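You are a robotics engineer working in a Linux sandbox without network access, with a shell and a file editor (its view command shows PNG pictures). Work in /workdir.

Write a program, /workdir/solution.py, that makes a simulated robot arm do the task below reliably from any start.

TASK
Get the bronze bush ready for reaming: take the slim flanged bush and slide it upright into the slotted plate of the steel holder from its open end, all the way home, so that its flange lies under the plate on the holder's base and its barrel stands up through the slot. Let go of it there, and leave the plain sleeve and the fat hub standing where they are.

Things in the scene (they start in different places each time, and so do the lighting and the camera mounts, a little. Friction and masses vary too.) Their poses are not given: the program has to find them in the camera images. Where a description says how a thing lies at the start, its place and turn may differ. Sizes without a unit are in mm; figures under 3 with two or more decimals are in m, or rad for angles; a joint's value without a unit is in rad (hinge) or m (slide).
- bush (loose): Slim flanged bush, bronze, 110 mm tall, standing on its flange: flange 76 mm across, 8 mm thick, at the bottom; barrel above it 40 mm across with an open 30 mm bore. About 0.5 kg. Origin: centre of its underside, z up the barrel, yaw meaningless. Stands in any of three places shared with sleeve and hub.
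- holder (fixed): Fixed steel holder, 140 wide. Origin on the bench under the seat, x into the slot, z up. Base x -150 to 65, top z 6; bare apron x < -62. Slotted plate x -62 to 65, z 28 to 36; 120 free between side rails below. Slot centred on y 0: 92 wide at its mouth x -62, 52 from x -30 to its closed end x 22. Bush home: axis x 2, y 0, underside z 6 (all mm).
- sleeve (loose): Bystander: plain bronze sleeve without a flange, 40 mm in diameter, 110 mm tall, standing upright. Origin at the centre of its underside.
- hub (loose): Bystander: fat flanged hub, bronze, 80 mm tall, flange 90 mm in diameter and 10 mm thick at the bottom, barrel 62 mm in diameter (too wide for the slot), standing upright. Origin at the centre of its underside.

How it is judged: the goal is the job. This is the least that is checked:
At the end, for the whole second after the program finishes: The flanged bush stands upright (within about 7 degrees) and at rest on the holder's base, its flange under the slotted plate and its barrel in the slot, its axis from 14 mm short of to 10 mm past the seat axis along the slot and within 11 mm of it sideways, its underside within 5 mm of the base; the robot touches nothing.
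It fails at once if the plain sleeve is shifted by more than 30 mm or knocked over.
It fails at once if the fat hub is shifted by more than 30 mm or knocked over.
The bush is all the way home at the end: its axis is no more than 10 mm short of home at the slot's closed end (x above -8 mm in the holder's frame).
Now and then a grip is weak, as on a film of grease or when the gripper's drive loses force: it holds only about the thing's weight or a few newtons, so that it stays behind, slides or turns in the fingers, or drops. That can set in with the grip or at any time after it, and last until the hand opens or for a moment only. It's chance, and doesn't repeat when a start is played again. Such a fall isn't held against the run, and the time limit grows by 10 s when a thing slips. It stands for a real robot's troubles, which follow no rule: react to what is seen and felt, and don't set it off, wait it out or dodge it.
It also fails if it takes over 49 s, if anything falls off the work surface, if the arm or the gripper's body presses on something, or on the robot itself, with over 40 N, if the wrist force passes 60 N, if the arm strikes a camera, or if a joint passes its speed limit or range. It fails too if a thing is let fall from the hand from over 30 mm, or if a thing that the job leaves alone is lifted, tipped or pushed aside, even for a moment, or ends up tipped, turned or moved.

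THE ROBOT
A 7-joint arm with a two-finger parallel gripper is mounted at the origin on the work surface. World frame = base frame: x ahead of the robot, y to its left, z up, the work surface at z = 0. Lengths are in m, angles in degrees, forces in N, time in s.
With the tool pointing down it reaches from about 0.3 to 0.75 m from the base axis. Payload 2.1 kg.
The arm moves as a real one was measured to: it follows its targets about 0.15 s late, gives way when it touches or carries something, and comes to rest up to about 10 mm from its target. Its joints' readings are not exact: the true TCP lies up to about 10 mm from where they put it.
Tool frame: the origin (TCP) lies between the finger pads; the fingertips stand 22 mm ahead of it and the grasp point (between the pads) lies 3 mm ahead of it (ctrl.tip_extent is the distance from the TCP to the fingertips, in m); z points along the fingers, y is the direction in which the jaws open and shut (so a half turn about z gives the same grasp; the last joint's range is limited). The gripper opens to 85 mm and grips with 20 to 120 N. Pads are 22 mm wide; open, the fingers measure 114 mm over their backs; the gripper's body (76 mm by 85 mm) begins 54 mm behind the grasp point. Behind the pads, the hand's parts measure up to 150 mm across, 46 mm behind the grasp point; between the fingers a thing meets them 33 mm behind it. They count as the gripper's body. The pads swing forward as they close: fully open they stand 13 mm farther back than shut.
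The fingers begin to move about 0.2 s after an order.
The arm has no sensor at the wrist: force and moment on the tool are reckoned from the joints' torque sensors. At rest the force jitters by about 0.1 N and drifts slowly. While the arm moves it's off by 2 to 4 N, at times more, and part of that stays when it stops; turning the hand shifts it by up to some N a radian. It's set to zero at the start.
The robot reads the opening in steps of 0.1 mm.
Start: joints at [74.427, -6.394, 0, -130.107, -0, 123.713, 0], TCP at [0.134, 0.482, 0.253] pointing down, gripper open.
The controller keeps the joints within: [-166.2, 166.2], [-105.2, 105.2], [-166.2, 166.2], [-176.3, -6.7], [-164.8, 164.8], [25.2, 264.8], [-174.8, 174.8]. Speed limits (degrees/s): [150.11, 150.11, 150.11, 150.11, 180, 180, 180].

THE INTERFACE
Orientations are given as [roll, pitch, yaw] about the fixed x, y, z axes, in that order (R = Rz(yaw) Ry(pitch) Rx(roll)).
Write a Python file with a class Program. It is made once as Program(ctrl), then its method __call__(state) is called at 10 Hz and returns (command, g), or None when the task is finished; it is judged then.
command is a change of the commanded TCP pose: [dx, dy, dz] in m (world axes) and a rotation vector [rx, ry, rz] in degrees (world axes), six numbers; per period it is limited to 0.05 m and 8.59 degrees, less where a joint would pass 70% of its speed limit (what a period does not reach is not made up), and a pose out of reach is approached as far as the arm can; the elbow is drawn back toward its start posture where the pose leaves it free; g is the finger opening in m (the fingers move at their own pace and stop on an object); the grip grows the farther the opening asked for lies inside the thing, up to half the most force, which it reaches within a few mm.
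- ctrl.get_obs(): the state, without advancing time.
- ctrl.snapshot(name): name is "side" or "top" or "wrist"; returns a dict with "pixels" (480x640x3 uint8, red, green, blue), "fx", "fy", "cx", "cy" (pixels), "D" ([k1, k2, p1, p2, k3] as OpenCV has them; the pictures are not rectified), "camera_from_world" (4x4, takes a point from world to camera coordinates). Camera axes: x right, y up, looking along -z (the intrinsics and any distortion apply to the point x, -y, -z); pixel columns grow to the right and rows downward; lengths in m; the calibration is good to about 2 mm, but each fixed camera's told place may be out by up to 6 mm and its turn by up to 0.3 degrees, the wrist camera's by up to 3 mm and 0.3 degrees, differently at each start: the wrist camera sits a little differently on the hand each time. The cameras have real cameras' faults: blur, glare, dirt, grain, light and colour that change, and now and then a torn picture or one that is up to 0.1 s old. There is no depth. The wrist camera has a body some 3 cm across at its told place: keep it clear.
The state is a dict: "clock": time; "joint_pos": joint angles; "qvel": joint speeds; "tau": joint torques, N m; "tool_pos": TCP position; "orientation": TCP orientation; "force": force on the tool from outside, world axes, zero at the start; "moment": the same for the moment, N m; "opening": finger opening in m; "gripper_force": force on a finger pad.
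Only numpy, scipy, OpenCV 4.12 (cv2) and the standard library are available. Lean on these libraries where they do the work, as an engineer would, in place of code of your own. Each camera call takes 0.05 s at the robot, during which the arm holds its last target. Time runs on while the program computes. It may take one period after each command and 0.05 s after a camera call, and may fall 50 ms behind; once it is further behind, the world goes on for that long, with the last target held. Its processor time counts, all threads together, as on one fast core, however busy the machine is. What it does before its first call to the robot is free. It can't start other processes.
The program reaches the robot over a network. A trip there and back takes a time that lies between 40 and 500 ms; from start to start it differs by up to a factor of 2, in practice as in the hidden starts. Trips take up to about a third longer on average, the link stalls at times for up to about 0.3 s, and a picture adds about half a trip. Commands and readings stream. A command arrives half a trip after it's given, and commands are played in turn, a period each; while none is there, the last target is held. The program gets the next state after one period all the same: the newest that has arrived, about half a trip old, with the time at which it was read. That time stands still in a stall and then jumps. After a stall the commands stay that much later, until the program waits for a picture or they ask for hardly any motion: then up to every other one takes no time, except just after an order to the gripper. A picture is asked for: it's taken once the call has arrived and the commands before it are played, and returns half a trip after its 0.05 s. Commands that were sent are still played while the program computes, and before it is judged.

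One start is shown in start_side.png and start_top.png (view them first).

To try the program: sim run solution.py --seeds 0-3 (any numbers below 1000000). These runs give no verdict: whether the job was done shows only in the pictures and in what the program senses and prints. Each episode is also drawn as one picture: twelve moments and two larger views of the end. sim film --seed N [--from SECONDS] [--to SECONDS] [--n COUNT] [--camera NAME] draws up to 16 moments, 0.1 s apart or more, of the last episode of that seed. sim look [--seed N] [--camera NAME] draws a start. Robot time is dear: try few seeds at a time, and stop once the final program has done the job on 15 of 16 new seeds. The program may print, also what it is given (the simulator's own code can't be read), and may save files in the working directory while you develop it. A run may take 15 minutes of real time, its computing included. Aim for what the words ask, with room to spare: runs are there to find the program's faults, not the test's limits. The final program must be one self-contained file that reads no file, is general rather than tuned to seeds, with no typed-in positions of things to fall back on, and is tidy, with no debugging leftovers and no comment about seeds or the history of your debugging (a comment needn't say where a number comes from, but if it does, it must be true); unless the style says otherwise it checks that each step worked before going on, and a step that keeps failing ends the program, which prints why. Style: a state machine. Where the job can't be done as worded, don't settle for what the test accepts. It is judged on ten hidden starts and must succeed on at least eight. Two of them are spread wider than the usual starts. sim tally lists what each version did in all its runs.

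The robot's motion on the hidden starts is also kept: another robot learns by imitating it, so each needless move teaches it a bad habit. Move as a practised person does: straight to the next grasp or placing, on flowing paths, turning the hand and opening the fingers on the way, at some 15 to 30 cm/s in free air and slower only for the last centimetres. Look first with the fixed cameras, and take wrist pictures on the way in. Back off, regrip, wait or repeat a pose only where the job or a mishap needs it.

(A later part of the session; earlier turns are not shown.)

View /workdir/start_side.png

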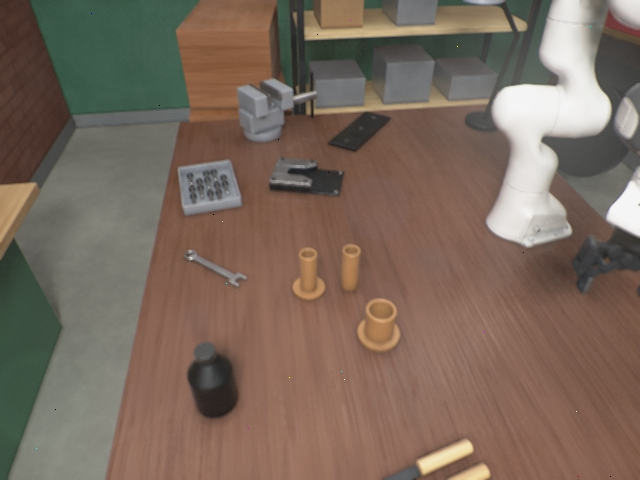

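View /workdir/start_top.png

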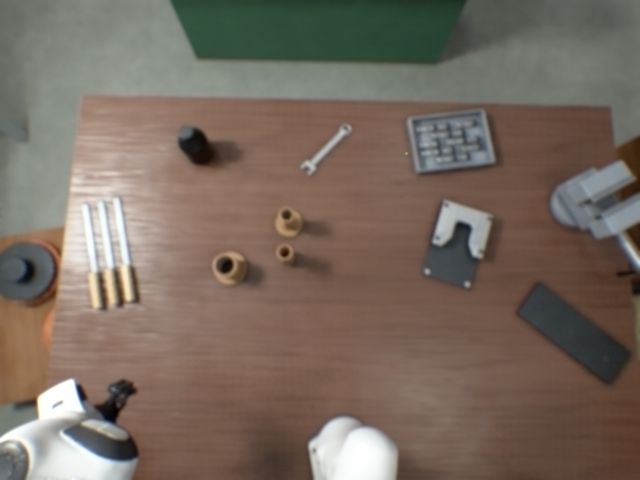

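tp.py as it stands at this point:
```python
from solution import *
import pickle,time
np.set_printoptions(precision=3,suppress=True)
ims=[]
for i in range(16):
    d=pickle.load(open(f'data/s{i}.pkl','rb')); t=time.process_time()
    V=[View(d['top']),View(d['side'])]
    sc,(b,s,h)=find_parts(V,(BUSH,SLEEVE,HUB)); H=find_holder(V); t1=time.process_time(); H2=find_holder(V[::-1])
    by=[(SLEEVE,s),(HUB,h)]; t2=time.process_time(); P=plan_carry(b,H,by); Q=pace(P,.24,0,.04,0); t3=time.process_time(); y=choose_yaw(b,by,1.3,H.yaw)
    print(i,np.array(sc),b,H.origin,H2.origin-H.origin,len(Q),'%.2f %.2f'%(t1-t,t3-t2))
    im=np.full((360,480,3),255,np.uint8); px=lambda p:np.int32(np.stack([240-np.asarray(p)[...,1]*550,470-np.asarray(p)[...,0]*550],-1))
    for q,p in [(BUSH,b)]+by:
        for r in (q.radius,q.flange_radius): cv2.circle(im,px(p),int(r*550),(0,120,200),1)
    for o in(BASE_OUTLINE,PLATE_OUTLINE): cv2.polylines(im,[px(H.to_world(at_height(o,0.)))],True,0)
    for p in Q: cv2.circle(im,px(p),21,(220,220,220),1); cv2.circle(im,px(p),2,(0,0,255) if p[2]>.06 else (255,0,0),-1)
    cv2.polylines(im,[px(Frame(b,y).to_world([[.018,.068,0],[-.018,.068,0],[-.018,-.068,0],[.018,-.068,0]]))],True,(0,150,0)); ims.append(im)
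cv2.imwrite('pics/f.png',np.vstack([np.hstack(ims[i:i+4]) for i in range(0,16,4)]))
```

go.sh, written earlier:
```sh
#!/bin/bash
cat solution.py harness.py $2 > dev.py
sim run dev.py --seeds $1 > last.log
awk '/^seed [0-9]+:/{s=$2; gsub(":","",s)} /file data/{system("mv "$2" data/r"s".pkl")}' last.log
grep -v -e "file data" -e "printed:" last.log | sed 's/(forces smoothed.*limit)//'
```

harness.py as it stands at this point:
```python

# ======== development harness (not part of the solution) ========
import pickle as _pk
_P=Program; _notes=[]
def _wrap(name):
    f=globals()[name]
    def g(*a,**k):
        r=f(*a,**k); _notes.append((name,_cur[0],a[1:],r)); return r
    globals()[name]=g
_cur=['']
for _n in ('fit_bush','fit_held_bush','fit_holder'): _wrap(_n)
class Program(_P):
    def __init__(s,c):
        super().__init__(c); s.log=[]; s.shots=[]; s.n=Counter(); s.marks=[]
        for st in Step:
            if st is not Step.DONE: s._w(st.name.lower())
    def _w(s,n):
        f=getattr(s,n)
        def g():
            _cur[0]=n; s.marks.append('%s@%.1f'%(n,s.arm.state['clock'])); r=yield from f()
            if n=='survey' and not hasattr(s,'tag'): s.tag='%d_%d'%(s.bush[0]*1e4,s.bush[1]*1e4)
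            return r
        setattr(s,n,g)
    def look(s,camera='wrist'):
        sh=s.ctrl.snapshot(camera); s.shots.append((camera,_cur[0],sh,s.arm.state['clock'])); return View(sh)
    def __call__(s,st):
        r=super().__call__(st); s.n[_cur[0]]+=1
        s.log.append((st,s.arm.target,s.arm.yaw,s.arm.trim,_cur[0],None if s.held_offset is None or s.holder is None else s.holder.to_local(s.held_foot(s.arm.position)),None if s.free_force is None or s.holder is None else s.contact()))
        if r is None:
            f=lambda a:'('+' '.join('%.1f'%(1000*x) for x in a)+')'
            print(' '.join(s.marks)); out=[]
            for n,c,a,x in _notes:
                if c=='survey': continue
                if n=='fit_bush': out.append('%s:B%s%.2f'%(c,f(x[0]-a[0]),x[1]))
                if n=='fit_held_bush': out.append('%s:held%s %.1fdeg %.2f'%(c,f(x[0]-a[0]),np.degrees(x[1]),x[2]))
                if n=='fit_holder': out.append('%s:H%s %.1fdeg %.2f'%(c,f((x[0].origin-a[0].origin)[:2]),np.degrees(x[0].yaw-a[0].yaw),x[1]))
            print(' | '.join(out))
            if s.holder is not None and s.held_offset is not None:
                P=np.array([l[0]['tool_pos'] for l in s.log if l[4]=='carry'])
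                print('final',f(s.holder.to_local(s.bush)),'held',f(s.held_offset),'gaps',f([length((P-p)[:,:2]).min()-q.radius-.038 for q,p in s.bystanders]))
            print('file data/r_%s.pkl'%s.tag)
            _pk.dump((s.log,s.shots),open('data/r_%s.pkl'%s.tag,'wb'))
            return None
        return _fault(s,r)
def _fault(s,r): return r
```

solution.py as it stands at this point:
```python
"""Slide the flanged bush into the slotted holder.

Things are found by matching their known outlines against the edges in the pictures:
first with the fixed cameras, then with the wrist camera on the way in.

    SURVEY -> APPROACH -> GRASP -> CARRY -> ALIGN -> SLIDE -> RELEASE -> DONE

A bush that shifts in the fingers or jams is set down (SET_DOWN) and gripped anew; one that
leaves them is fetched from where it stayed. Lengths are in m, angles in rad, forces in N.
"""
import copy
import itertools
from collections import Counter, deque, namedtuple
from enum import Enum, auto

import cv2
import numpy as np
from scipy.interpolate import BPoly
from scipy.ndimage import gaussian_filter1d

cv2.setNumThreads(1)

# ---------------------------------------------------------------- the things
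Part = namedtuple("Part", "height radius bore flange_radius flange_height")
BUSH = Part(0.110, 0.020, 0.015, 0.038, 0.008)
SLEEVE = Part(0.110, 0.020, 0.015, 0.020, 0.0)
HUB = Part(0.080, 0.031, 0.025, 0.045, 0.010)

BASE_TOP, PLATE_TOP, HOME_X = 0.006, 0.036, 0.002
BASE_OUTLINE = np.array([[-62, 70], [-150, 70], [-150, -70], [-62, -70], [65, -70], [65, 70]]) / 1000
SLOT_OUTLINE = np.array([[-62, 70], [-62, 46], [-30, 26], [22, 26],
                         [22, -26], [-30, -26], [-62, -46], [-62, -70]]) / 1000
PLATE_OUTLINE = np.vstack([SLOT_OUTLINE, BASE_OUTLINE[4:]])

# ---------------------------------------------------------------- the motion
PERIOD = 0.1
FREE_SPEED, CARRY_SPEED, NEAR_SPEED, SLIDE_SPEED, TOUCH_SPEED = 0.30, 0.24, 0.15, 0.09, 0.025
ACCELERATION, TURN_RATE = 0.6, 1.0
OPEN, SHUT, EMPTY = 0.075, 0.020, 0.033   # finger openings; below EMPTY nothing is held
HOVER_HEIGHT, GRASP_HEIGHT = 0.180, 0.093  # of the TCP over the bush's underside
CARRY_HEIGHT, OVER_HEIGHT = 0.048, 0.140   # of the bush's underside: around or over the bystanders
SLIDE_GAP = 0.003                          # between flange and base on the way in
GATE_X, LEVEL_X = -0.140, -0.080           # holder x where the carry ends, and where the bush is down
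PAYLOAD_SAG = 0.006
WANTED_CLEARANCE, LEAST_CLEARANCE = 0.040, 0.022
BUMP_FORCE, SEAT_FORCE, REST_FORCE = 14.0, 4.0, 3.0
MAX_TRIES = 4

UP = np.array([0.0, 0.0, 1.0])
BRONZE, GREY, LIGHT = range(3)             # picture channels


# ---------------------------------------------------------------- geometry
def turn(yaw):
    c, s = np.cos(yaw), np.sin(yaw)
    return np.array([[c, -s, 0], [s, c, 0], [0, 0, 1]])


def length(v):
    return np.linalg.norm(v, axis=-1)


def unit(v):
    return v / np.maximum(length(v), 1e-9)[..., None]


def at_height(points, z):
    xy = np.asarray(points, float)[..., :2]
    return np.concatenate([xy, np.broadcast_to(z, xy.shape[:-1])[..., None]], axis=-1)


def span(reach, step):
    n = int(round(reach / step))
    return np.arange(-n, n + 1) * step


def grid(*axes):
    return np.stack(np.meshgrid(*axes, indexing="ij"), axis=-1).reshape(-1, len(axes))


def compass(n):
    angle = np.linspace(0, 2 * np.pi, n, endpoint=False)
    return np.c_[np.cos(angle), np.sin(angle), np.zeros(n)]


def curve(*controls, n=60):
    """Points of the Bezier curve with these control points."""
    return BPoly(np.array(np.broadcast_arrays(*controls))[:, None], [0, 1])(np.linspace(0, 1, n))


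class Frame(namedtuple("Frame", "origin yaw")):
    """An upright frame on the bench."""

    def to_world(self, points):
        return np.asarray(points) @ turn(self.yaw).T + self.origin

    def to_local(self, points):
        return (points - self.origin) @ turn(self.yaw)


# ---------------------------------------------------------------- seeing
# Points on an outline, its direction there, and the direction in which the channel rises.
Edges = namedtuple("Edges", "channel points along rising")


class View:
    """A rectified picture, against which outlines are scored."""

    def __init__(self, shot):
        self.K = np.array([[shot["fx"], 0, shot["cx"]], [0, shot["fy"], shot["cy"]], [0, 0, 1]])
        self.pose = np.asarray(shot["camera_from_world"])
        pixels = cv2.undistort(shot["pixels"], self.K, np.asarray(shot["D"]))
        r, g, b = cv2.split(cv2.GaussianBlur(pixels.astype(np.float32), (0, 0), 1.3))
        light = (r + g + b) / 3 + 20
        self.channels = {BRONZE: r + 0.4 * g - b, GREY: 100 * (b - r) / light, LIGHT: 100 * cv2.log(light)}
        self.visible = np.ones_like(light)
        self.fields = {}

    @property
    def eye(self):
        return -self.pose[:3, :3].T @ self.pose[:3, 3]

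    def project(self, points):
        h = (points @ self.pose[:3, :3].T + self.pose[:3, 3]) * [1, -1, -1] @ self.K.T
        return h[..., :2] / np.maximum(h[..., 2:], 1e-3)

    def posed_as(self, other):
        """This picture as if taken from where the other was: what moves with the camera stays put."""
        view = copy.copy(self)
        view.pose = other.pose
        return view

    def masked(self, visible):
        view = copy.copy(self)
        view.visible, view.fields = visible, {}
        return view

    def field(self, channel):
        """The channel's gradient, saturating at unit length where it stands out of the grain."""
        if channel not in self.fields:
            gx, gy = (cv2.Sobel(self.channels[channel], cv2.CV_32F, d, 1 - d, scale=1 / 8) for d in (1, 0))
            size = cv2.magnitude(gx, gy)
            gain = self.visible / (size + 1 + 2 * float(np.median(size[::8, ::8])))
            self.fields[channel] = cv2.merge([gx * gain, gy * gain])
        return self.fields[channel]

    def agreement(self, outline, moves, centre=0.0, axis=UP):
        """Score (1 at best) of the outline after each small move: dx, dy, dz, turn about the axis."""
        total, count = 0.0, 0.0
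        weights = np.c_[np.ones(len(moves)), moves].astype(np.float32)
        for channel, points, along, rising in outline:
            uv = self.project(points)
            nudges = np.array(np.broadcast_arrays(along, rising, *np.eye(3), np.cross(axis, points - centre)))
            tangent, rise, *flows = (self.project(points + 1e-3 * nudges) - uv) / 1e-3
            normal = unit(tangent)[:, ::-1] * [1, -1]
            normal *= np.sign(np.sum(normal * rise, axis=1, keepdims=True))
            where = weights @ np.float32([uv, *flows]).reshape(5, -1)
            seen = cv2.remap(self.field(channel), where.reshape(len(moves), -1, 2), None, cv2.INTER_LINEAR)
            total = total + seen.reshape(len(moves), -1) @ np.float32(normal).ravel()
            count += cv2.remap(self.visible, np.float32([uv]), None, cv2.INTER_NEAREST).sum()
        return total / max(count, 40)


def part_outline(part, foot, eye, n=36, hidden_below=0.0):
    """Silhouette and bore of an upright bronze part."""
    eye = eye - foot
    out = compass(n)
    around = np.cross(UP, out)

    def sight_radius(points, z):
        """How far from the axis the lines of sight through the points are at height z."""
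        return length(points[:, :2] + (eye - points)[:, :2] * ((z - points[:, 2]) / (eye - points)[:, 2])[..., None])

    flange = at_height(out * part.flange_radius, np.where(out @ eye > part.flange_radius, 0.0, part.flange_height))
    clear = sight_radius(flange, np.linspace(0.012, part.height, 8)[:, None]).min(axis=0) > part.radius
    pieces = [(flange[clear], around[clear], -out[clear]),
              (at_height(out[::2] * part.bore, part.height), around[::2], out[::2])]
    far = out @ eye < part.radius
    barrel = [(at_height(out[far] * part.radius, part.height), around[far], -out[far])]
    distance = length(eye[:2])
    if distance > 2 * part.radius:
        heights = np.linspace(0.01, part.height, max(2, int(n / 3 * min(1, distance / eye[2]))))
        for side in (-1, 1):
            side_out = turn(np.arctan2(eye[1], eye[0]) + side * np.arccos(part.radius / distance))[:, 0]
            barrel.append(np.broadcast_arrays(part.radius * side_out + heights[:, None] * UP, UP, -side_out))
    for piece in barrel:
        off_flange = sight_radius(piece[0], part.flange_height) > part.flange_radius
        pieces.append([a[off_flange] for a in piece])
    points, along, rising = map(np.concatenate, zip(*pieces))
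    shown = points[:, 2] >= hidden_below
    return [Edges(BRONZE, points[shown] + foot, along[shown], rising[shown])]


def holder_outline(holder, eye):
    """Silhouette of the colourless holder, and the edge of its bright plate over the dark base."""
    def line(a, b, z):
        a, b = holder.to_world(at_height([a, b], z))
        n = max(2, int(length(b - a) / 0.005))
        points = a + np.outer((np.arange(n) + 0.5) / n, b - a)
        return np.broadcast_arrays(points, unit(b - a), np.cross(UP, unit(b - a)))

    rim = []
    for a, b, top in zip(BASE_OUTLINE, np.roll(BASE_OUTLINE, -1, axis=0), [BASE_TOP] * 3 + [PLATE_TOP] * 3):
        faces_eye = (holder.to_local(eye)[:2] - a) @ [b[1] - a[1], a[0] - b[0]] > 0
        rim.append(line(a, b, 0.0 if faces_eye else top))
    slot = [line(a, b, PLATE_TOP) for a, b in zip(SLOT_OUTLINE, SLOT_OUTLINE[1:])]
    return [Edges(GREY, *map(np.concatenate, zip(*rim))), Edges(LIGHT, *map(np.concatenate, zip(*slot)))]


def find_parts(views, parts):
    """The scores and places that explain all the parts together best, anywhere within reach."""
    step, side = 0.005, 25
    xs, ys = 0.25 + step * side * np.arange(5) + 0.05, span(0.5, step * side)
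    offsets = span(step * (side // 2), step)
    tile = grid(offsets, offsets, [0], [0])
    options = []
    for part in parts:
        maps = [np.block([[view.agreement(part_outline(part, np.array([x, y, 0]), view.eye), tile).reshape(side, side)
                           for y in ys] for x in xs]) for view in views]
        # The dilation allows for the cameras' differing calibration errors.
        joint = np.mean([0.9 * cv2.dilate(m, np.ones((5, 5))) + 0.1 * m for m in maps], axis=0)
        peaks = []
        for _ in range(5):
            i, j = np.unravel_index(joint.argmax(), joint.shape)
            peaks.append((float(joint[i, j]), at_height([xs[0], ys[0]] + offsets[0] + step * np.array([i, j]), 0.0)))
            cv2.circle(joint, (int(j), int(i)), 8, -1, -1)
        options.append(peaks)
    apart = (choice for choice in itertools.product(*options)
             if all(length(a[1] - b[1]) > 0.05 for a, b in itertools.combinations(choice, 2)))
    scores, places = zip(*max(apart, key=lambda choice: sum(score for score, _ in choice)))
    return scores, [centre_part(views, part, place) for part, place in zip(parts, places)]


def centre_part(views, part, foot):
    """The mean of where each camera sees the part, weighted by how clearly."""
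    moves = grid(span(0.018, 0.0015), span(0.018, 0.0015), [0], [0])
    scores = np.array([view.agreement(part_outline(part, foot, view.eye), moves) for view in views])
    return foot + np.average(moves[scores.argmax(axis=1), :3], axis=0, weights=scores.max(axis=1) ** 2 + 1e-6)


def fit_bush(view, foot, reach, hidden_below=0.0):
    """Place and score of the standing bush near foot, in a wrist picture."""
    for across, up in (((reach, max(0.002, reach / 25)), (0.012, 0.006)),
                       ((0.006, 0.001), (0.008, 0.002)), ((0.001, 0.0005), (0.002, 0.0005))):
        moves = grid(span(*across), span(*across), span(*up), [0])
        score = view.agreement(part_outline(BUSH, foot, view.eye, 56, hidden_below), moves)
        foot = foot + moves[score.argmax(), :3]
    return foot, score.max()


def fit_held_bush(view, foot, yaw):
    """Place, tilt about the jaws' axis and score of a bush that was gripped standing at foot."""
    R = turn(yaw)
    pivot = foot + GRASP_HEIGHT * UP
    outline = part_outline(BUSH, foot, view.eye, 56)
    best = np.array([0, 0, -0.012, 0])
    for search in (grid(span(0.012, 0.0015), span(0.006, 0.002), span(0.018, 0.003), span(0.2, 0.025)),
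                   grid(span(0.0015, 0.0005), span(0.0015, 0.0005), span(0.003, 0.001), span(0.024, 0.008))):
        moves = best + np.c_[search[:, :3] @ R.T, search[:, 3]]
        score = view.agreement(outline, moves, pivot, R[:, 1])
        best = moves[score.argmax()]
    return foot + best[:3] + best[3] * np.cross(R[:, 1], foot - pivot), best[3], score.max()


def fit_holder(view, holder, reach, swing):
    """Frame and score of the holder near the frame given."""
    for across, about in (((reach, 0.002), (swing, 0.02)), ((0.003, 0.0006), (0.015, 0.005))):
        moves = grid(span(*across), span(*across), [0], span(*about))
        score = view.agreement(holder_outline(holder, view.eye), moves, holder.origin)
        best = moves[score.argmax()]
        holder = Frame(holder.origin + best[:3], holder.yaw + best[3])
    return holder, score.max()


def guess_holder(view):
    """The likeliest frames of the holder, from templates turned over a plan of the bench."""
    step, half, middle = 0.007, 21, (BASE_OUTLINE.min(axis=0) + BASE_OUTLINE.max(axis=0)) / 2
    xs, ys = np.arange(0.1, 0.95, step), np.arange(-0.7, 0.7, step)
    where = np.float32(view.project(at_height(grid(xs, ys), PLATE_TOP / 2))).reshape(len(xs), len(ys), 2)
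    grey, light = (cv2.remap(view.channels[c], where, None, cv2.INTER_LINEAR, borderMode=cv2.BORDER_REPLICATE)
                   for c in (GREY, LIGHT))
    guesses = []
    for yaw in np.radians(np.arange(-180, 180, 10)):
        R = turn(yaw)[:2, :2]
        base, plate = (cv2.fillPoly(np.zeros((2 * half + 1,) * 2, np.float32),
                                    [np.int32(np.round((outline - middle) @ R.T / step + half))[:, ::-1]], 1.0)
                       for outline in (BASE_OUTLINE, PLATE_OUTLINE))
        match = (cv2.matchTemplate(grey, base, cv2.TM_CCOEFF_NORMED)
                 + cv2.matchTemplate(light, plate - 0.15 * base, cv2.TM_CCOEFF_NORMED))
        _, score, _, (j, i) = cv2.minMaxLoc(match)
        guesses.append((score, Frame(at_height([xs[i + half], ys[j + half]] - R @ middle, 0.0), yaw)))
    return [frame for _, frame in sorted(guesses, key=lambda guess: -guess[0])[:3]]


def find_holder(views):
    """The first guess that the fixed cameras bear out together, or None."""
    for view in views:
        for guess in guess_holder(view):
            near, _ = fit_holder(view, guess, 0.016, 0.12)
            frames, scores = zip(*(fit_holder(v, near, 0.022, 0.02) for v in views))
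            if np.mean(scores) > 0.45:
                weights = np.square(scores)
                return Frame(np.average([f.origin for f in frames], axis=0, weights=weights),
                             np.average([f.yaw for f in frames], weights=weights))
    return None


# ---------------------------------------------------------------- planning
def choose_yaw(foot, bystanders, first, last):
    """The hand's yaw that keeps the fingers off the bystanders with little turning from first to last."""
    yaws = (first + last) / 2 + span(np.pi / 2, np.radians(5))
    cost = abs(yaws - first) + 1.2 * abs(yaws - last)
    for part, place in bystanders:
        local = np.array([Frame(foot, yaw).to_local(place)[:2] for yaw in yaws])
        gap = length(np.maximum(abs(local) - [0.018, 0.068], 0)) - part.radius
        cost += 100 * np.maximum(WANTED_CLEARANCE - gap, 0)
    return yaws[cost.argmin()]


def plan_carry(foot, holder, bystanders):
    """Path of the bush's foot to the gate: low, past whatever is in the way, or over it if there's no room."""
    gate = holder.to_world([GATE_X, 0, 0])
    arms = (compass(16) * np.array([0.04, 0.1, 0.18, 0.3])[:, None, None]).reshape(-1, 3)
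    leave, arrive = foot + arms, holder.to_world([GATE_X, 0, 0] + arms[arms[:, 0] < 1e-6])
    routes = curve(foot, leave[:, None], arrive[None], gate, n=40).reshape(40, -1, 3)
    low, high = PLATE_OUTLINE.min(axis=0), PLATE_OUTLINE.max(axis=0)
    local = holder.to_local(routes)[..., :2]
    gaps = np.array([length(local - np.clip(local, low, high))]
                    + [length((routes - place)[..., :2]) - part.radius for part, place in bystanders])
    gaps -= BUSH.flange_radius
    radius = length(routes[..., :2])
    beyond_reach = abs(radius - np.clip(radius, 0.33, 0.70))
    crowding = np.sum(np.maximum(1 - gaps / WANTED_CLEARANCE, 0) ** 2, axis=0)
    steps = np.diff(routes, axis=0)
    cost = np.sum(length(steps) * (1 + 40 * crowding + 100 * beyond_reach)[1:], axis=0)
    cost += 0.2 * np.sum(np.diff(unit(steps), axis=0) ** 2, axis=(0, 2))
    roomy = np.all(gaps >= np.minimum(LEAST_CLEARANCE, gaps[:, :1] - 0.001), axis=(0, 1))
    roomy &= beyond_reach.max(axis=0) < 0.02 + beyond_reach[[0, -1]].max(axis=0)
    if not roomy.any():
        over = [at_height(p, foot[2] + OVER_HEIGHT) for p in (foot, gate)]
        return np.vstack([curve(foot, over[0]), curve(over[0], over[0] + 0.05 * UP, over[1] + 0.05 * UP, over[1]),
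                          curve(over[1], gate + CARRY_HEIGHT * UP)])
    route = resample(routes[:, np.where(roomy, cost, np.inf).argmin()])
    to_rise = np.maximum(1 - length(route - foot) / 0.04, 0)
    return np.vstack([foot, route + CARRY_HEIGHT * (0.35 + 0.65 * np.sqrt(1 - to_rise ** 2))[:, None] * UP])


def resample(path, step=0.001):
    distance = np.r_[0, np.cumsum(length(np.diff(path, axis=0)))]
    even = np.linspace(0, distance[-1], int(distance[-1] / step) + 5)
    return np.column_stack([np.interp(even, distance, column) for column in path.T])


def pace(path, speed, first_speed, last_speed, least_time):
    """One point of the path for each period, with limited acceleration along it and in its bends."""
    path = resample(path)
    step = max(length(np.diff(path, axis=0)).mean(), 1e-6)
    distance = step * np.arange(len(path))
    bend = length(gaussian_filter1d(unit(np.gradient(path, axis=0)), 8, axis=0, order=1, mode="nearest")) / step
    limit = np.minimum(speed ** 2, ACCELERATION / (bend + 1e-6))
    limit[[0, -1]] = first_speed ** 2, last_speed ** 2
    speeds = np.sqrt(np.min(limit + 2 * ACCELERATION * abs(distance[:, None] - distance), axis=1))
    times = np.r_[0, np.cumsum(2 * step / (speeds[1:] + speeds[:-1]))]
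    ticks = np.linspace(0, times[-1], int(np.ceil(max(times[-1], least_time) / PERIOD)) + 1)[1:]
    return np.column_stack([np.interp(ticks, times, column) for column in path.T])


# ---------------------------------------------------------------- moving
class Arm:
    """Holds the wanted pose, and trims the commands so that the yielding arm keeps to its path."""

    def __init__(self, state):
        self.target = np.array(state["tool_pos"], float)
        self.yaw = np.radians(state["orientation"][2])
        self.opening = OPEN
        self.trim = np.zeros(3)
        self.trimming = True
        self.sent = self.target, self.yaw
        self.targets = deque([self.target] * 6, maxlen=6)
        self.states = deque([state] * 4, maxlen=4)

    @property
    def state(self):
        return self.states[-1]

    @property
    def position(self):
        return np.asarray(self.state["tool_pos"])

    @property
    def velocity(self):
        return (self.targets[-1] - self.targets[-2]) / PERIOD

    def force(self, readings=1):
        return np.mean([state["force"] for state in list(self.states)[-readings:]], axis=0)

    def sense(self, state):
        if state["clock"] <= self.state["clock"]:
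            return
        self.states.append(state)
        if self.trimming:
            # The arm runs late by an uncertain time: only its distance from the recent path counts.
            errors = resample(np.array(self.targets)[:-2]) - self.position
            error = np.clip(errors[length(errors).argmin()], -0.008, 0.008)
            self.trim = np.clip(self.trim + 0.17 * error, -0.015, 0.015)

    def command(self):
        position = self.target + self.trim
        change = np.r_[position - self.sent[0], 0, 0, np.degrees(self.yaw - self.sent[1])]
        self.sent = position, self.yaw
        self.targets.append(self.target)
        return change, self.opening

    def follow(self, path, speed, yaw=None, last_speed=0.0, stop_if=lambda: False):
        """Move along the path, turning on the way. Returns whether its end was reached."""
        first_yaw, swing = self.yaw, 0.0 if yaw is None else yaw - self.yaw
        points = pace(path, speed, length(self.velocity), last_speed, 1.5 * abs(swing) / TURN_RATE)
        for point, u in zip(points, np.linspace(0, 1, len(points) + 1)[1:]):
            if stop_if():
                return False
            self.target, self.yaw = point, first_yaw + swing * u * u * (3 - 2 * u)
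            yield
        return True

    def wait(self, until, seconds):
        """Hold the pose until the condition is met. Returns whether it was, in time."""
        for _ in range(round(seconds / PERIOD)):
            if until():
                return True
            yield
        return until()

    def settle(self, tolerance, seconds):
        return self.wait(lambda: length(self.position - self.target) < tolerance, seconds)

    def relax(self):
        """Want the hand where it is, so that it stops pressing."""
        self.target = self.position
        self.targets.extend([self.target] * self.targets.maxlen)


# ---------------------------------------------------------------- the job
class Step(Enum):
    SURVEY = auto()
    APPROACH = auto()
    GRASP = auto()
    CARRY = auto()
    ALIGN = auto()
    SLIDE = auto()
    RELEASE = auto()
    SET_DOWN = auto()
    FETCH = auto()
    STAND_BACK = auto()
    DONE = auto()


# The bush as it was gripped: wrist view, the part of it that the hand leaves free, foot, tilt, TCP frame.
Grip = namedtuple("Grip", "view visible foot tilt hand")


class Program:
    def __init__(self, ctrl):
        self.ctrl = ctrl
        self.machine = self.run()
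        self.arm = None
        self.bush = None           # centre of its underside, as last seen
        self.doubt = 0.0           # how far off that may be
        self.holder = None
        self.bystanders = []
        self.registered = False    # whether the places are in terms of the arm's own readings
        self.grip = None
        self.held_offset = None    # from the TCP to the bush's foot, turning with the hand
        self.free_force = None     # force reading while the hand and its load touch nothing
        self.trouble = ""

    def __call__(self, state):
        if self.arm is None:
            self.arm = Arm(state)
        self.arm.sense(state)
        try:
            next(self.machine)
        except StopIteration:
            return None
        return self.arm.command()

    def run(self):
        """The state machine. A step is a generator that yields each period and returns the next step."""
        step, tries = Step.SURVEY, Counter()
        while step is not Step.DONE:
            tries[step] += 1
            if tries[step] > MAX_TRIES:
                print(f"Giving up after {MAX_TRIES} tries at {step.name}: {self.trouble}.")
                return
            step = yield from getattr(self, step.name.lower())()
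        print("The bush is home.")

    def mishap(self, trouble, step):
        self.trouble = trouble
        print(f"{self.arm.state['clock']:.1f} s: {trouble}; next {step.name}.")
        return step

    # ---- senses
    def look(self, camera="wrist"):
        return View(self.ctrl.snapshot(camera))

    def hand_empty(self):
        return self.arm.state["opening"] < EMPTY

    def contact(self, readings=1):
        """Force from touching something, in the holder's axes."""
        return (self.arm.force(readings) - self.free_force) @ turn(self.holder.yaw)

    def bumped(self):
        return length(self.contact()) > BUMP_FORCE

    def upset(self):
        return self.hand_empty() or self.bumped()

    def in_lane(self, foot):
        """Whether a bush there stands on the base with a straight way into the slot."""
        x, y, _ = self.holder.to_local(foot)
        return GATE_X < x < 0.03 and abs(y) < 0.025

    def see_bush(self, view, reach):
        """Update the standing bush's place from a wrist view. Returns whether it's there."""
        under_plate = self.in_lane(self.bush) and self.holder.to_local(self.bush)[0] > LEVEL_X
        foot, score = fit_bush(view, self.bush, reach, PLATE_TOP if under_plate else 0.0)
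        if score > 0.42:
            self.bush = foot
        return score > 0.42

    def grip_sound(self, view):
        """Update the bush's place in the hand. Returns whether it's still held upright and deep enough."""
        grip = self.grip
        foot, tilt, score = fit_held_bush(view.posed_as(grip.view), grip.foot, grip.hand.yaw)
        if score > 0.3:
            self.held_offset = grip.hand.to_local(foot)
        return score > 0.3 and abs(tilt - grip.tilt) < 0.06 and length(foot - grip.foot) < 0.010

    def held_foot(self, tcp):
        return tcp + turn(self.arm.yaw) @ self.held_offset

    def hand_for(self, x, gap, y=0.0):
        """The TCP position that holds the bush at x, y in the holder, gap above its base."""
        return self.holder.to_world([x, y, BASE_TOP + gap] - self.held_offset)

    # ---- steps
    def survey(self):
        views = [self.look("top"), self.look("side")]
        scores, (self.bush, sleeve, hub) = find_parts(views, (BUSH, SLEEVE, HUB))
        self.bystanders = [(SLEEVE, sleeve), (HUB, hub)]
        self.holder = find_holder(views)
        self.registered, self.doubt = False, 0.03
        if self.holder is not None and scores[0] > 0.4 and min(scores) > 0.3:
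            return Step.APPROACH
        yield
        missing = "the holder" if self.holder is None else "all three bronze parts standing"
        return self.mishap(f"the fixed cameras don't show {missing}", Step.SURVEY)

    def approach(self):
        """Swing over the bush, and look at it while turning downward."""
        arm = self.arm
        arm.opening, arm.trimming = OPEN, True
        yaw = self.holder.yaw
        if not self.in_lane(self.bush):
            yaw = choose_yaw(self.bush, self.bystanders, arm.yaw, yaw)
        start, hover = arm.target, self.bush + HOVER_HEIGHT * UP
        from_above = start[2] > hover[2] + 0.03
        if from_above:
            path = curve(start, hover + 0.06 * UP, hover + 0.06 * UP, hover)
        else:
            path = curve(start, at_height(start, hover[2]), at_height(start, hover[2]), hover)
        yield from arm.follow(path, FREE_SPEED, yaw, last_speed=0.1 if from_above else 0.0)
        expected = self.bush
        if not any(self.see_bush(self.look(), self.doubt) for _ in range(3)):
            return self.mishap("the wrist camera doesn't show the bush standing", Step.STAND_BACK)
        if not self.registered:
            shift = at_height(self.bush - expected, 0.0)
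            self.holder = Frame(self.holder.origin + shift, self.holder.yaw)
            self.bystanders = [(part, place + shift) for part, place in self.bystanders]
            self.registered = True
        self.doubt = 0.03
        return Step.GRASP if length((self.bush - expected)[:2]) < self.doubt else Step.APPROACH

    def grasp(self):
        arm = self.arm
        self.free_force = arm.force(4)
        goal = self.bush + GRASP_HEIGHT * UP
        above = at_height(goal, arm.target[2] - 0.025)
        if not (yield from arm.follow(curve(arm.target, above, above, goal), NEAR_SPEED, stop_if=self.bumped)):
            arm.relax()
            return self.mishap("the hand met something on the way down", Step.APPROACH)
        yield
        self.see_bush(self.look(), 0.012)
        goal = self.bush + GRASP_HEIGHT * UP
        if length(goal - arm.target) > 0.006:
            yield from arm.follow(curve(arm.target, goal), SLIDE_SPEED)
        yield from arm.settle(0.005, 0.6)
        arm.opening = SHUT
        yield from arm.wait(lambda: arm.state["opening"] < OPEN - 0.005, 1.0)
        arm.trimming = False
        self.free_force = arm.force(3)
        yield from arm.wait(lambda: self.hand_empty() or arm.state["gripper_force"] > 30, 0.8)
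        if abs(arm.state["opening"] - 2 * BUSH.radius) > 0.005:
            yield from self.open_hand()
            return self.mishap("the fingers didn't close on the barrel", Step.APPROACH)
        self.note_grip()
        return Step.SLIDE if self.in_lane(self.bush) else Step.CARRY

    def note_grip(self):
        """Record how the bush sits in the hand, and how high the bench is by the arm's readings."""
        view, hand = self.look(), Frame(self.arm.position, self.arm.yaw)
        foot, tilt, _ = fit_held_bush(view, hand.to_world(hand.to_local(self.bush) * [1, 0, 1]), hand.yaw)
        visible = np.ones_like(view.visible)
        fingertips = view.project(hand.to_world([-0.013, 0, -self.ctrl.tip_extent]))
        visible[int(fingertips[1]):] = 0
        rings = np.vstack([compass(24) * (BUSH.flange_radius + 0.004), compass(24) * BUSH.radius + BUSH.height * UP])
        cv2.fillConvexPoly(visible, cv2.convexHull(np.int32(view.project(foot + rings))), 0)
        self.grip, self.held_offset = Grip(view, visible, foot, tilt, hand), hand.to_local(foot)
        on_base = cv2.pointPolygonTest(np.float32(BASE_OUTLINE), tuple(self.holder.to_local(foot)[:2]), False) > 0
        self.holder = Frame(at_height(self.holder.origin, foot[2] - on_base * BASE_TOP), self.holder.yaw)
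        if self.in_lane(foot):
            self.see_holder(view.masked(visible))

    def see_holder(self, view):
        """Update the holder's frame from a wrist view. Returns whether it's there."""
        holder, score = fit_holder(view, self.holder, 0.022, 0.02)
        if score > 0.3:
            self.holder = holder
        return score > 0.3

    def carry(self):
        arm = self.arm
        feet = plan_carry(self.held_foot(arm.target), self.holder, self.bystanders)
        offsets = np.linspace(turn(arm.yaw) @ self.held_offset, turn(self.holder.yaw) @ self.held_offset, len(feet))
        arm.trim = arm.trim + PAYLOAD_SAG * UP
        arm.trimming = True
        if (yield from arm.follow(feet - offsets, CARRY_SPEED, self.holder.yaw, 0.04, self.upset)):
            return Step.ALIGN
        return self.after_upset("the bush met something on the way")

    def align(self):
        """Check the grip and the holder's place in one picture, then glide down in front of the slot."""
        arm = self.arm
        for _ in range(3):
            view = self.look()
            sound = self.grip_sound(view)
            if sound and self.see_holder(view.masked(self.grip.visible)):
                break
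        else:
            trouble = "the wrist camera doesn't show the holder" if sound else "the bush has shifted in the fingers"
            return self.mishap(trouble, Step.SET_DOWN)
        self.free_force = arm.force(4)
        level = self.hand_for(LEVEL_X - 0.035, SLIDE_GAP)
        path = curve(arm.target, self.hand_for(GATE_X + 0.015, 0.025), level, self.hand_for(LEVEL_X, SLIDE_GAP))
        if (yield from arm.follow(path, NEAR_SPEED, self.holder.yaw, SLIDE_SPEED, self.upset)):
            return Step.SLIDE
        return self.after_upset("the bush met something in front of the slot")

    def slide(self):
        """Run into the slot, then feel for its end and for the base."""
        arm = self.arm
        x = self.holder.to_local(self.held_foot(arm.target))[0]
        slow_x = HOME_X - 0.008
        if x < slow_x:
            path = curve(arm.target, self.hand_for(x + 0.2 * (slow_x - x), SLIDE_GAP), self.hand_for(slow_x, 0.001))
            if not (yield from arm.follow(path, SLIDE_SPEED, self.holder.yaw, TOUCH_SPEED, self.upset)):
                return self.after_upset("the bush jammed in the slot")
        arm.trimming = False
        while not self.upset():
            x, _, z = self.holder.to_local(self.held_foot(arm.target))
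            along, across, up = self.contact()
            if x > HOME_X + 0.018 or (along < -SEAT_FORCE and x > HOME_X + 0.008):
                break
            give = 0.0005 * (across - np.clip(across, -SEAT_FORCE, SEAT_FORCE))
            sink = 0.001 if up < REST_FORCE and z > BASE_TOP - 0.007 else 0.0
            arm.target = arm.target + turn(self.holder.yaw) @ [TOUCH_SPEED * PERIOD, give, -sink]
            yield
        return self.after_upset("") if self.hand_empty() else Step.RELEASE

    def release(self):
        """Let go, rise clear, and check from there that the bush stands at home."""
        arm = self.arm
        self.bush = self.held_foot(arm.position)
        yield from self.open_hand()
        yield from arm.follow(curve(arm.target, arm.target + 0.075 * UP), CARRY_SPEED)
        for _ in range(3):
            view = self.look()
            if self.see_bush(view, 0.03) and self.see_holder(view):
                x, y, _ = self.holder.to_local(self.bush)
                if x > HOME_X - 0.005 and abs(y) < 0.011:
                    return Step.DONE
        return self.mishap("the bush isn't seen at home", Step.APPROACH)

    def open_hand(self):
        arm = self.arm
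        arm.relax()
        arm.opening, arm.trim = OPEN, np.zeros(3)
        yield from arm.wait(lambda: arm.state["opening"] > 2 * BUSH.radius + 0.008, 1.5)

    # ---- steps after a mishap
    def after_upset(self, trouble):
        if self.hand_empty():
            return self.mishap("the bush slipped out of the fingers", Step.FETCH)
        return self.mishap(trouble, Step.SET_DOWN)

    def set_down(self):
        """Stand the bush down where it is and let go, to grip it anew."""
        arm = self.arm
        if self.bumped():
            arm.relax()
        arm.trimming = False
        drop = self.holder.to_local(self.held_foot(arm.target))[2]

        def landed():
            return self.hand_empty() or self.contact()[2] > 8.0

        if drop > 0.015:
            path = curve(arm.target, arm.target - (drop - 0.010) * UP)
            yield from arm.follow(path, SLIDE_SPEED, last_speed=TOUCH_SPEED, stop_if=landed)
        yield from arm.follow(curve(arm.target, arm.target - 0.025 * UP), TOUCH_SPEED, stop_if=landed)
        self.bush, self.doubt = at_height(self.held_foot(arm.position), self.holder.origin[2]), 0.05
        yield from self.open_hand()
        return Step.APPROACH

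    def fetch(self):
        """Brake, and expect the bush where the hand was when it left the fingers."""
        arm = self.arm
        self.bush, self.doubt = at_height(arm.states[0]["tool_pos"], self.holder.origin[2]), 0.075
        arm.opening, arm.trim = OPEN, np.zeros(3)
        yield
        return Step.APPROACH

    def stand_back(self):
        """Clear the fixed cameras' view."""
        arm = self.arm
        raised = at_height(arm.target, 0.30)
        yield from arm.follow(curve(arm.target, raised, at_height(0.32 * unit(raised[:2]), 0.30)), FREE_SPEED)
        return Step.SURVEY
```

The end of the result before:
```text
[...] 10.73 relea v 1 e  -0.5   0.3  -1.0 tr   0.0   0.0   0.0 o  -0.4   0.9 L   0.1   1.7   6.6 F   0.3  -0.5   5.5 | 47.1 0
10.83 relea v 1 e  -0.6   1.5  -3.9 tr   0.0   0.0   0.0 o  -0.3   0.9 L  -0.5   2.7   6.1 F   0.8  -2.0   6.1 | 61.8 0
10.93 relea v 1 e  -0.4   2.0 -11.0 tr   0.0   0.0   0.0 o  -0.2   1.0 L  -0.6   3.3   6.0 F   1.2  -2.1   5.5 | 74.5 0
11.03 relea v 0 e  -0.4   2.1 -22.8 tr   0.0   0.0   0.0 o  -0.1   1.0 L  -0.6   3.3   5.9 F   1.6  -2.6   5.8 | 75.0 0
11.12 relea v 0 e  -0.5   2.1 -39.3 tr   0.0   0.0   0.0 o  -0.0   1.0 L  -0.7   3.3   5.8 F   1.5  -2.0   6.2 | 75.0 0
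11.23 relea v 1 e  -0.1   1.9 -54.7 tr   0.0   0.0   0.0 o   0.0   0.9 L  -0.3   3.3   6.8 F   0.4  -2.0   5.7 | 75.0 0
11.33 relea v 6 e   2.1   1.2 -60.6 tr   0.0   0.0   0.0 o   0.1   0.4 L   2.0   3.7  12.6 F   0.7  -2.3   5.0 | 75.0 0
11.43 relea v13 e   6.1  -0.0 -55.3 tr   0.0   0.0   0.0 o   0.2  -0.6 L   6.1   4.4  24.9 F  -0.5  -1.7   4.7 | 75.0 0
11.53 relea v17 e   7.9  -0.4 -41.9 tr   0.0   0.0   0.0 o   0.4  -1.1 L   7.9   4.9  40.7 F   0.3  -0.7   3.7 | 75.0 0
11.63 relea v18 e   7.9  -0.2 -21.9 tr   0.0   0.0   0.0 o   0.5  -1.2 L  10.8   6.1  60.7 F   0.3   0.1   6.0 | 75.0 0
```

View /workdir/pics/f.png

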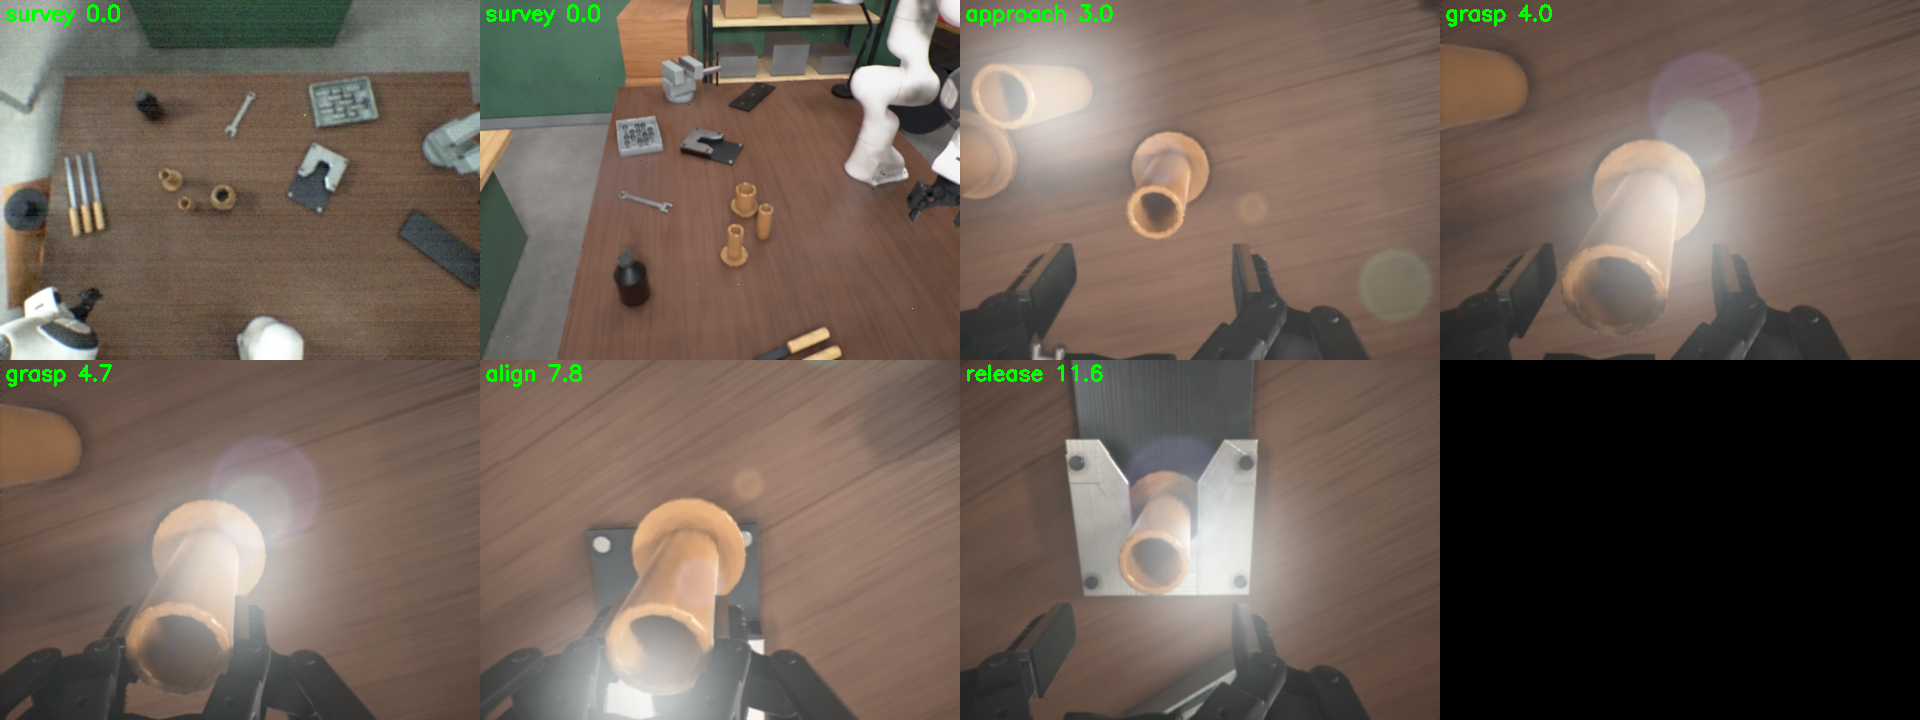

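```bash
cd /workdir; cat > ed.py <<'E'
def edit(*pairs,f='solution.py'):
    s=open(f).read()
    for a,b in pairs:
        assert s.count(a)==1,(s.count(a),a)
        s=s.replace(a,b)
    open(f,'w').write(s)
E
python3 - <<'E'
from ed import edit
edit(
('''# Points on an outline, its direction there, and the direction in which the channel rises.
Edges = namedtuple("Edges", "channel points along rising")''','''# The channels an outline may show in, points on it, its direction there, and where the channel rises.
Edges = namedtuple("Edges", "channels points along rising")'''),
("for channel, points, along, rising in outline:","for channels, points, along, rising in outline:"),
('''            where = weights @ np.float32([uv, *flows]).reshape(5, -1)
            seen = cv2.remap(self.field(channel), where.reshape(len(moves), -1, 2), None, cv2.INTER_LINEAR)
            total = total + seen.reshape(len(moves), -1) @ np.float32(normal).ravel()
''','''            where = (weights @ np.float32([uv, *flows]).reshape(5, -1)).reshape(len(moves), -1, 2)
            seen = (cv2.remap(self.field(channel), where, None, cv2.INTER_LINEAR) for channel in channels)
            total = total + np.max([s.reshape(len(moves), -1) @ np.float32(normal).ravel() for s in seen], axis=0)
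'''),
("(size + 1 + 2 *","(size + 0.5 + 2 *"),
('"""Silhouette and bore of an upright bronze part."""','"""Silhouette and bore of an upright part: bronze, or merely bright where it\'s overexposed."""'),
("Edges(BRONZE, points","Edges((BRONZE, LIGHT), points"),
('''    slot = [line(a, b, PLATE_TOP) for a, b in zip(SLOT_OUTLINE, SLOT_OUTLINE[1:])]
    return [Edges(GREY, *map(np.concatenate, zip(*rim))), Edges(LIGHT, *map(np.concatenate, zip(*slot)))]''',
'''    plate = [line(a, b, PLATE_TOP) for a, b in zip(PLATE_OUTLINE, np.roll(PLATE_OUTLINE, -1, axis=0))]
    return [Edges([GREY], *map(np.concatenate, zip(*rim))), Edges([LIGHT], *map(np.concatenate, zip(*plate)))]'''),
("and the edge of its bright plate over the dark base.","and the edge of its bright plate."),
('''SLOT_OUTLINE = np.array([[-62, 70], [-62, 46], [-30, 26], [22, 26],
                         [22, -26], [-30, -26], [-62, -46], [-62, -70]]) / 1000
PLATE_OUTLINE = np.vstack([SLOT_OUTLINE, BASE_OUTLINE[4:]])''','''PLATE_OUTLINE = np.array([[-62, 70], [-62, 46], [-30, 26], [22, 26], [22, -26],
                          [-30, -26], [-62, -46], [-62, -70], [65, -70], [65, 70]]) / 1000'''),
("np.mean([state[\"force\"]","np.median([state[\"force\"]"),
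('''        return length(self.contact()) > BUMP_FORCE''','''        force = self.contact(3)
        return max(length(force[:2]), force[2]) > BUMP_FORCE'''),
("= 14.0, 4.0, 3.0","= 12.0, 4.0, 3.0"),
('''        return View(self.ctrl.snapshot(camera))''','''        shot = self.ctrl.snapshot(camera)
        self.arm.states.append(self.ctrl.get_obs())
        return View(shot)'''),
('''        self.free_force = arm.force(4)
        level =''','''        self.free_force = arm.force(4)
        arm.trim[2] = min(arm.trim[2], PAYLOAD_SAG)  # on the way down, the joints' friction holds the arm up
        level ='''),
('''        yield
        self.see_bush(self.look(), 0.012)''','''        self.see_bush(self.look(), 0.012)'''),
)
edit(("s.arm.state['clock'])); return View(sh)","s.arm.state['clock'])); s.arm.states.append(s.ctrl.get_obs()); return View(sh)"),f='harness.py')
E
python3 tp.py
python3 - <<'E'
from solution import *
import pickle
np.set_printoptions(precision=1,suppress=True)
for n,c,s,t in pickle.load(open('data/r0.pkl','rb'))[1]:
    if n=='wrist':
        f,sc=fit_bush(View(s),np.array([.595,.168,0]),.03); print(f*1000,sc)
E
```

```bash
cd /workdir; ./go.sh 0; ./go.sh 3-9 | grep -v drawn
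```

```text
0 [0.653 0.618 0.691] [0.595 0.168 0.   ] [ 0.618 -0.277  0.   ] [ 0. -0.  0.] 22 0.92 0.16
1 [0.755 0.569 0.739] [0.488 0.051 0.   ] [ 0.666 -0.096  0.   ] [0. 0. 0.] 16 1.10 0.16
2 [0.67  0.586 0.664] [0.547 0.343 0.   ] [ 0.589 -0.205  0.   ] [-0.001 -0.001  0.   ] 28 0.99 0.14
3 [0.681 0.538 0.696] [0.448 0.204 0.   ] [ 0.519 -0.185  0.   ] [0. 0. 0.] 24 1.09 0.11
4 [0.606 0.483 0.597] [0.525 0.244 0.   ] [ 0.578 -0.091  0.   ] [-0.001 -0.001  0.   ] 18 1.05 0.14
5 [0.647 0.649 0.718] [0.66  0.133 0.   ] [ 0.612 -0.216  0.   ] [0. 0. 0.] 22 1.01 0.14
6 [0.625 0.465 0.697] [0.579 0.214 0.   ] [ 0.592 -0.213  0.   ] [-0.    -0.003  0.   ] 24 1.01 0.13
7 [0.711 0.578 0.666] [0.472 0.24  0.   ] [ 0.537 -0.089  0.   ] [ 0. -0.  0.] 19 1.04 0.14
8 [0.687 0.646 0.756] [0.542 0.147 0.   ] [ 0.487 -0.159  0.   ] [-0. -0.  0.] 26 1.00 0.17
9 [0.656 0.571 0.675] [0.469 0.184 0.   ] [ 0.544 -0.11   0.   ] [-0.001 -0.004  0.   ] 21 0.97 0.14
10 [0.7   0.551 0.753] [0.56  0.172 0.   ] [ 0.576 -0.267  0.   ] [-0.003 -0.002  0.   ] 23 1.06 0.14
11 [0.67  0.572 0.625] [0.429 0.196 0.   ] [ 0.556 -0.283  0.   ] [0. 0. 0.] 25 1.03 0.14
12 [0.714 0.586 0.72 ] [0.527 0.205 0.   ] [ 0.495 -0.062  0.   ] [-0. -0.  0.] 18 0.98 0.13
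13 [0.628 0.414 0.657] [0.494 0.207 0.   ] [ 0.588 -0.242  0.   ] [ 0. -0.  0.] 23 1.00 0.14
14 [0.681 0.585 0.722] [0.542 0.323 0.   ] [ 0.557 -0.293  0.   ] [ 0.002 -0.005  0.   ] 42 0.98 0.16
15 [0.722 0.546 0.754] [0.559 0.219 0.   ] [ 0.56  -0.218  0.   ] [-0. -0.  0.] 27 0.92 0.11
[606.5 155.5   0. ] 0.72408265
[606.  156.    1.5] 0.70031375
[606.5 155.5   0. ] 0.5731035
[607.  155.5   0. ] 0.6907046
[606.5 156.    1. ] 0.72405416
[606.5 156.    0. ] 0.56079894
[607.  155.5   0. ] 0.5404456
[607. 156.   0.] 0.55173236
[607.  156.   -0.5] 0.71619296
[607.  155.5   0. ] 0.5285335
[607.5 156.   -4. ] 0.5762667
[607.  156.   -0.5] 0.5387133
```

```text
seed 0: ran (12.14 s, 0.55 s of it while the program computed)
  peaks : {'wrist_N': 8.18, 'joint_speed': 0.21}
    The bush is home.
    survey@0.0 approach@0.2 grasp@3.2 carry@4.7 align@7.0 slide@7.9 release@9.4
    approach:B(12.0 -12.5 0.0)0.72 | grasp:B(-2.5 2.5 2.5)0.61 | grasp:held(2.1 -1.1 -2.0) -0.5deg 0.56 | align:held(-0.9 0.7 2.0) -0.9deg 0.52 | align:H(-4.8 -2.8) 0.3deg 0.41 | release:B(0.5 0.0 -7.0)0.51 | release:H(-0.6 -3.4) 1.4deg 0.48
    final (-0.6 5.7 2.5) held (-4.0 0.0 -92.5) gaps (40.7 96.1)
seed 0 drawn, picture: /workdir/pics/film_22_0.png
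1 run
seed 3: ran (12.58 s, 0.46 s of it while the program computed)
  peaks : {'wrist_N': 6.43, 'joint_speed': 0.2}
    The bush is home.
    survey@0.0 approach@0.2 grasp@2.6 carry@5.1 align@7.5 slide@8.3 release@9.9
    approach:B(11.0 -1.5 -6.5)0.86 | grasp:B(-5.0 1.5 10.5)0.71 | grasp:held(1.6 0.1 0.0) 0.0deg 0.77 | align:held(0.1 0.2 -2.0) 0.5deg 0.64 | align:H(-6.0 -2.6) 0.9deg 0.65 | release:B(-3.0 -1.5 0.0)0.85 | release:H(-0.6 -4.0) 0.0deg 0.66
    final (2.0 0.6 4.9) held (0.3 -1.5 -94.7) gaps (145.3 42.8)
seed 4: ran (12.47 s, 0.51 s of it while the program computed)
  peaks : {'wrist_N': 9.9, 'joint_speed': 0.19}
    The bush is home.
    survey@0.0 approach@0.2 grasp@3.4 carry@5.3 align@7.2 slide@8.0 release@9.8
    approach:B(12.0 -7.5 -3.0)0.83 | grasp:B(-2.0 1.5 2.0)0.67 | grasp:held(0.5 -0.3 2.0) -1.0deg 0.57 | align:held(0.9 -1.6 -4.0) -0.9deg 0.64 | align:H(-2.0 -0.6) 1.1deg 0.55 | release:B(-2.5 2.0 2.0)0.80 | release:H(-2.6 -5.4) -0.3deg 0.73
    final (-0.5 7.9 4.8) held (-0.9 -1.0 -95.6) gaps (63.5 39.5)
seed 5: ran (12.96 s, 0.72 s of it while the program computed)
  peaks : {'wrist_N': 8.68, 'joint_speed': 0.3}
    The bush is home.
    survey@0.0 approach@0.4 grasp@3.8 carry@5.5 align@7.8 slide@8.6 release@10.2
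    approach:B(6.5 -8.5 -2.0)0.86 | grasp:B(-1.5 3.0 2.5)0.62 | grasp:held(1.6 -0.3 0.0) -1.0deg 0.58 | align:held(1.1 -0.2 -5.0) -1.9deg 0.61 | align:H(-4.6 -1.8) 0.3deg 0.57 | release:B(0.0 0.5 -6.5)0.84 | release:H(-1.4 -4.6) -0.3deg 0.65
    final (2.2 5.4 0.2) held (-1.9 -0.0 -95.0) gaps (61.7 158.0)
seed 6: ran (22.78 s, 0.67 s of it while the program computed)
  peaks : {'wrist_N': 9.1, 'joint_speed': 0.21}
    11.7 s: the bush isn't seen at home; next APPROACH.
    16.8 s: the bush isn't seen at home; next APPROACH.
    The bush is home.
    survey@0.0 approach@0.3 grasp@3.3 carry@5.0 align@7.5 slide@8.4 release@10.0 approach@11.7 grasp@12.4 slide@14.3 release@14.8 approach@16.8 grasp@17.4 slide@19.4 release@19.9
    approach:B(13.0 -8.5 1.0)0.76 | grasp:B(-1.5 2.0 -1.0)0.70 | grasp:held(1.5 -0.7 -1.0) -1.0deg 0.59 | align:held(-1.2 0.6 3.0) -0.5deg 0.56 | align:H(-6.0 0.2) 0.6deg 0.45 | release:B(-4.0 1.5 6.0)0.73 | release:H(2.0 -3.4) 0.0deg 0.38 | release:B(2.0 -1.0 -6.0)0.75 | release:H(-0.6 -0.6) 0.0deg 0.45 | release:B(0.0 0.0 -0.5)0.72 | release:H(0.0 0.0) 0.0deg 0.41 | approach:B(-1.0 0.0 2.0)0.73 | grasp:B(0.0 2.5 -1.5)0.51 | grasp:held(5.7 -3.2 -11.0) 0.9deg 0.37 | grasp:H(-4.0 5.4) 0.3deg 0.39 | release:B(-4.5 2.5 10.5)0.75 | release:H(8.6 -4.0) -0.3deg 0.36 | release:B(0.0 0.0 0.5)0.75 | release:H(0.0 0.0) 0.0deg 0.37 | release:B(-0.5 0.0 1.0)0.74 | release:H(0.0 0.0) 0.0deg 0.41 | approach:B(0.0 -0.5 -1.0)0.74 | grasp:B(2.0 2.5 -0.5)0.44 | grasp:held(0.9 -0.6 -1.0) 0.0deg 0.39 | grasp:H(-10.0 2.6) 0.9deg 0.48 | release:B(-3.0 0.5 1.0)0.73 | release:H(3.4 -4.0) -0.9deg 0.48
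    final (-2.0 1.8 7.1) held (2.6 -0.5 -97.6) gaps (129.2 43.9)
seed 7: ran (11.86 s, 0.44 s of it while the program computed)
  peaks : {'wrist_N': 9.24, 'joint_speed': 0.25}
    The bush is home.
    survey@0.0 approach@0.3 grasp@2.8 carry@4.5 align@6.7 slide@7.6 release@9.2
    approach:B(11.5 -3.5 0.5)0.87 | grasp:B(-2.5 1.5 2.0)0.71 | grasp:held(2.3 0.8 -2.0) 0.1deg 0.70 | align:held(-0.5 -0.8 0.0) 0.0deg 0.67 | align:H(-4.6 -2.8) 0.6deg 0.53 | release:B(-4.5 0.5 2.0)0.86 | release:H(-1.2 -5.4) 0.0deg 0.63
    final (-3.0 4.6 8.8) held (-3.6 -1.5 -93.6) gaps (64.7 38.0)
seed 8: ran (12.77 s, 0.53 s of it while the program computed)
  peaks : {'wrist_N': 8.55, 'joint_speed': 0.25}
    The bush is home.
    survey@0.0 approach@0.2 grasp@3.3 carry@4.9 align@7.6 slide@8.4 release@10.0
    approach:B(13.0 0.0 -1.5)0.82 | grasp:B(-1.0 1.5 -1.5)0.70 | grasp:held(1.2 -1.7 6.0) -0.9deg 0.65 | align:held(-0.9 0.2 -1.0) -0.5deg 0.66 | align:H(-6.0 1.4) 1.1deg 0.72 | release:B(-1.0 -1.0 -2.5)0.86 | release:H(1.4 -4.6) -0.6deg 0.73
    final (2.4 1.0 2.7) held (-5.5 -1.5 -90.1) gaps (95.4 42.2)
seed 9: ran (11.72 s, 0.48 s of it while the program computed)
  peaks : {'wrist_N': 8.24, 'joint_speed': 0.19}
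    The bush is home.
    survey@0.0 approach@0.2 grasp@2.8 carry@4.4 align@6.6 slide@7.4 release@9.1
    approach:B(3.5 -11.0 0.0)0.87 | grasp:B(-2.0 2.5 2.5)0.80 | grasp:held(1.5 1.1 -2.0) 0.1deg 0.75 | align:held(-0.5 0.2 1.0) -0.5deg 0.76 | align:H(-3.6 -1.6) 1.7deg 0.54 | release:B(-1.0 -1.0 -4.0)0.86 | release:H(2.0 -6.6) -0.6deg 0.55
    final (2.5 4.1 4.1) held (-1.3 0.5 -91.3) gaps (80.9 48.0)
7 run
```

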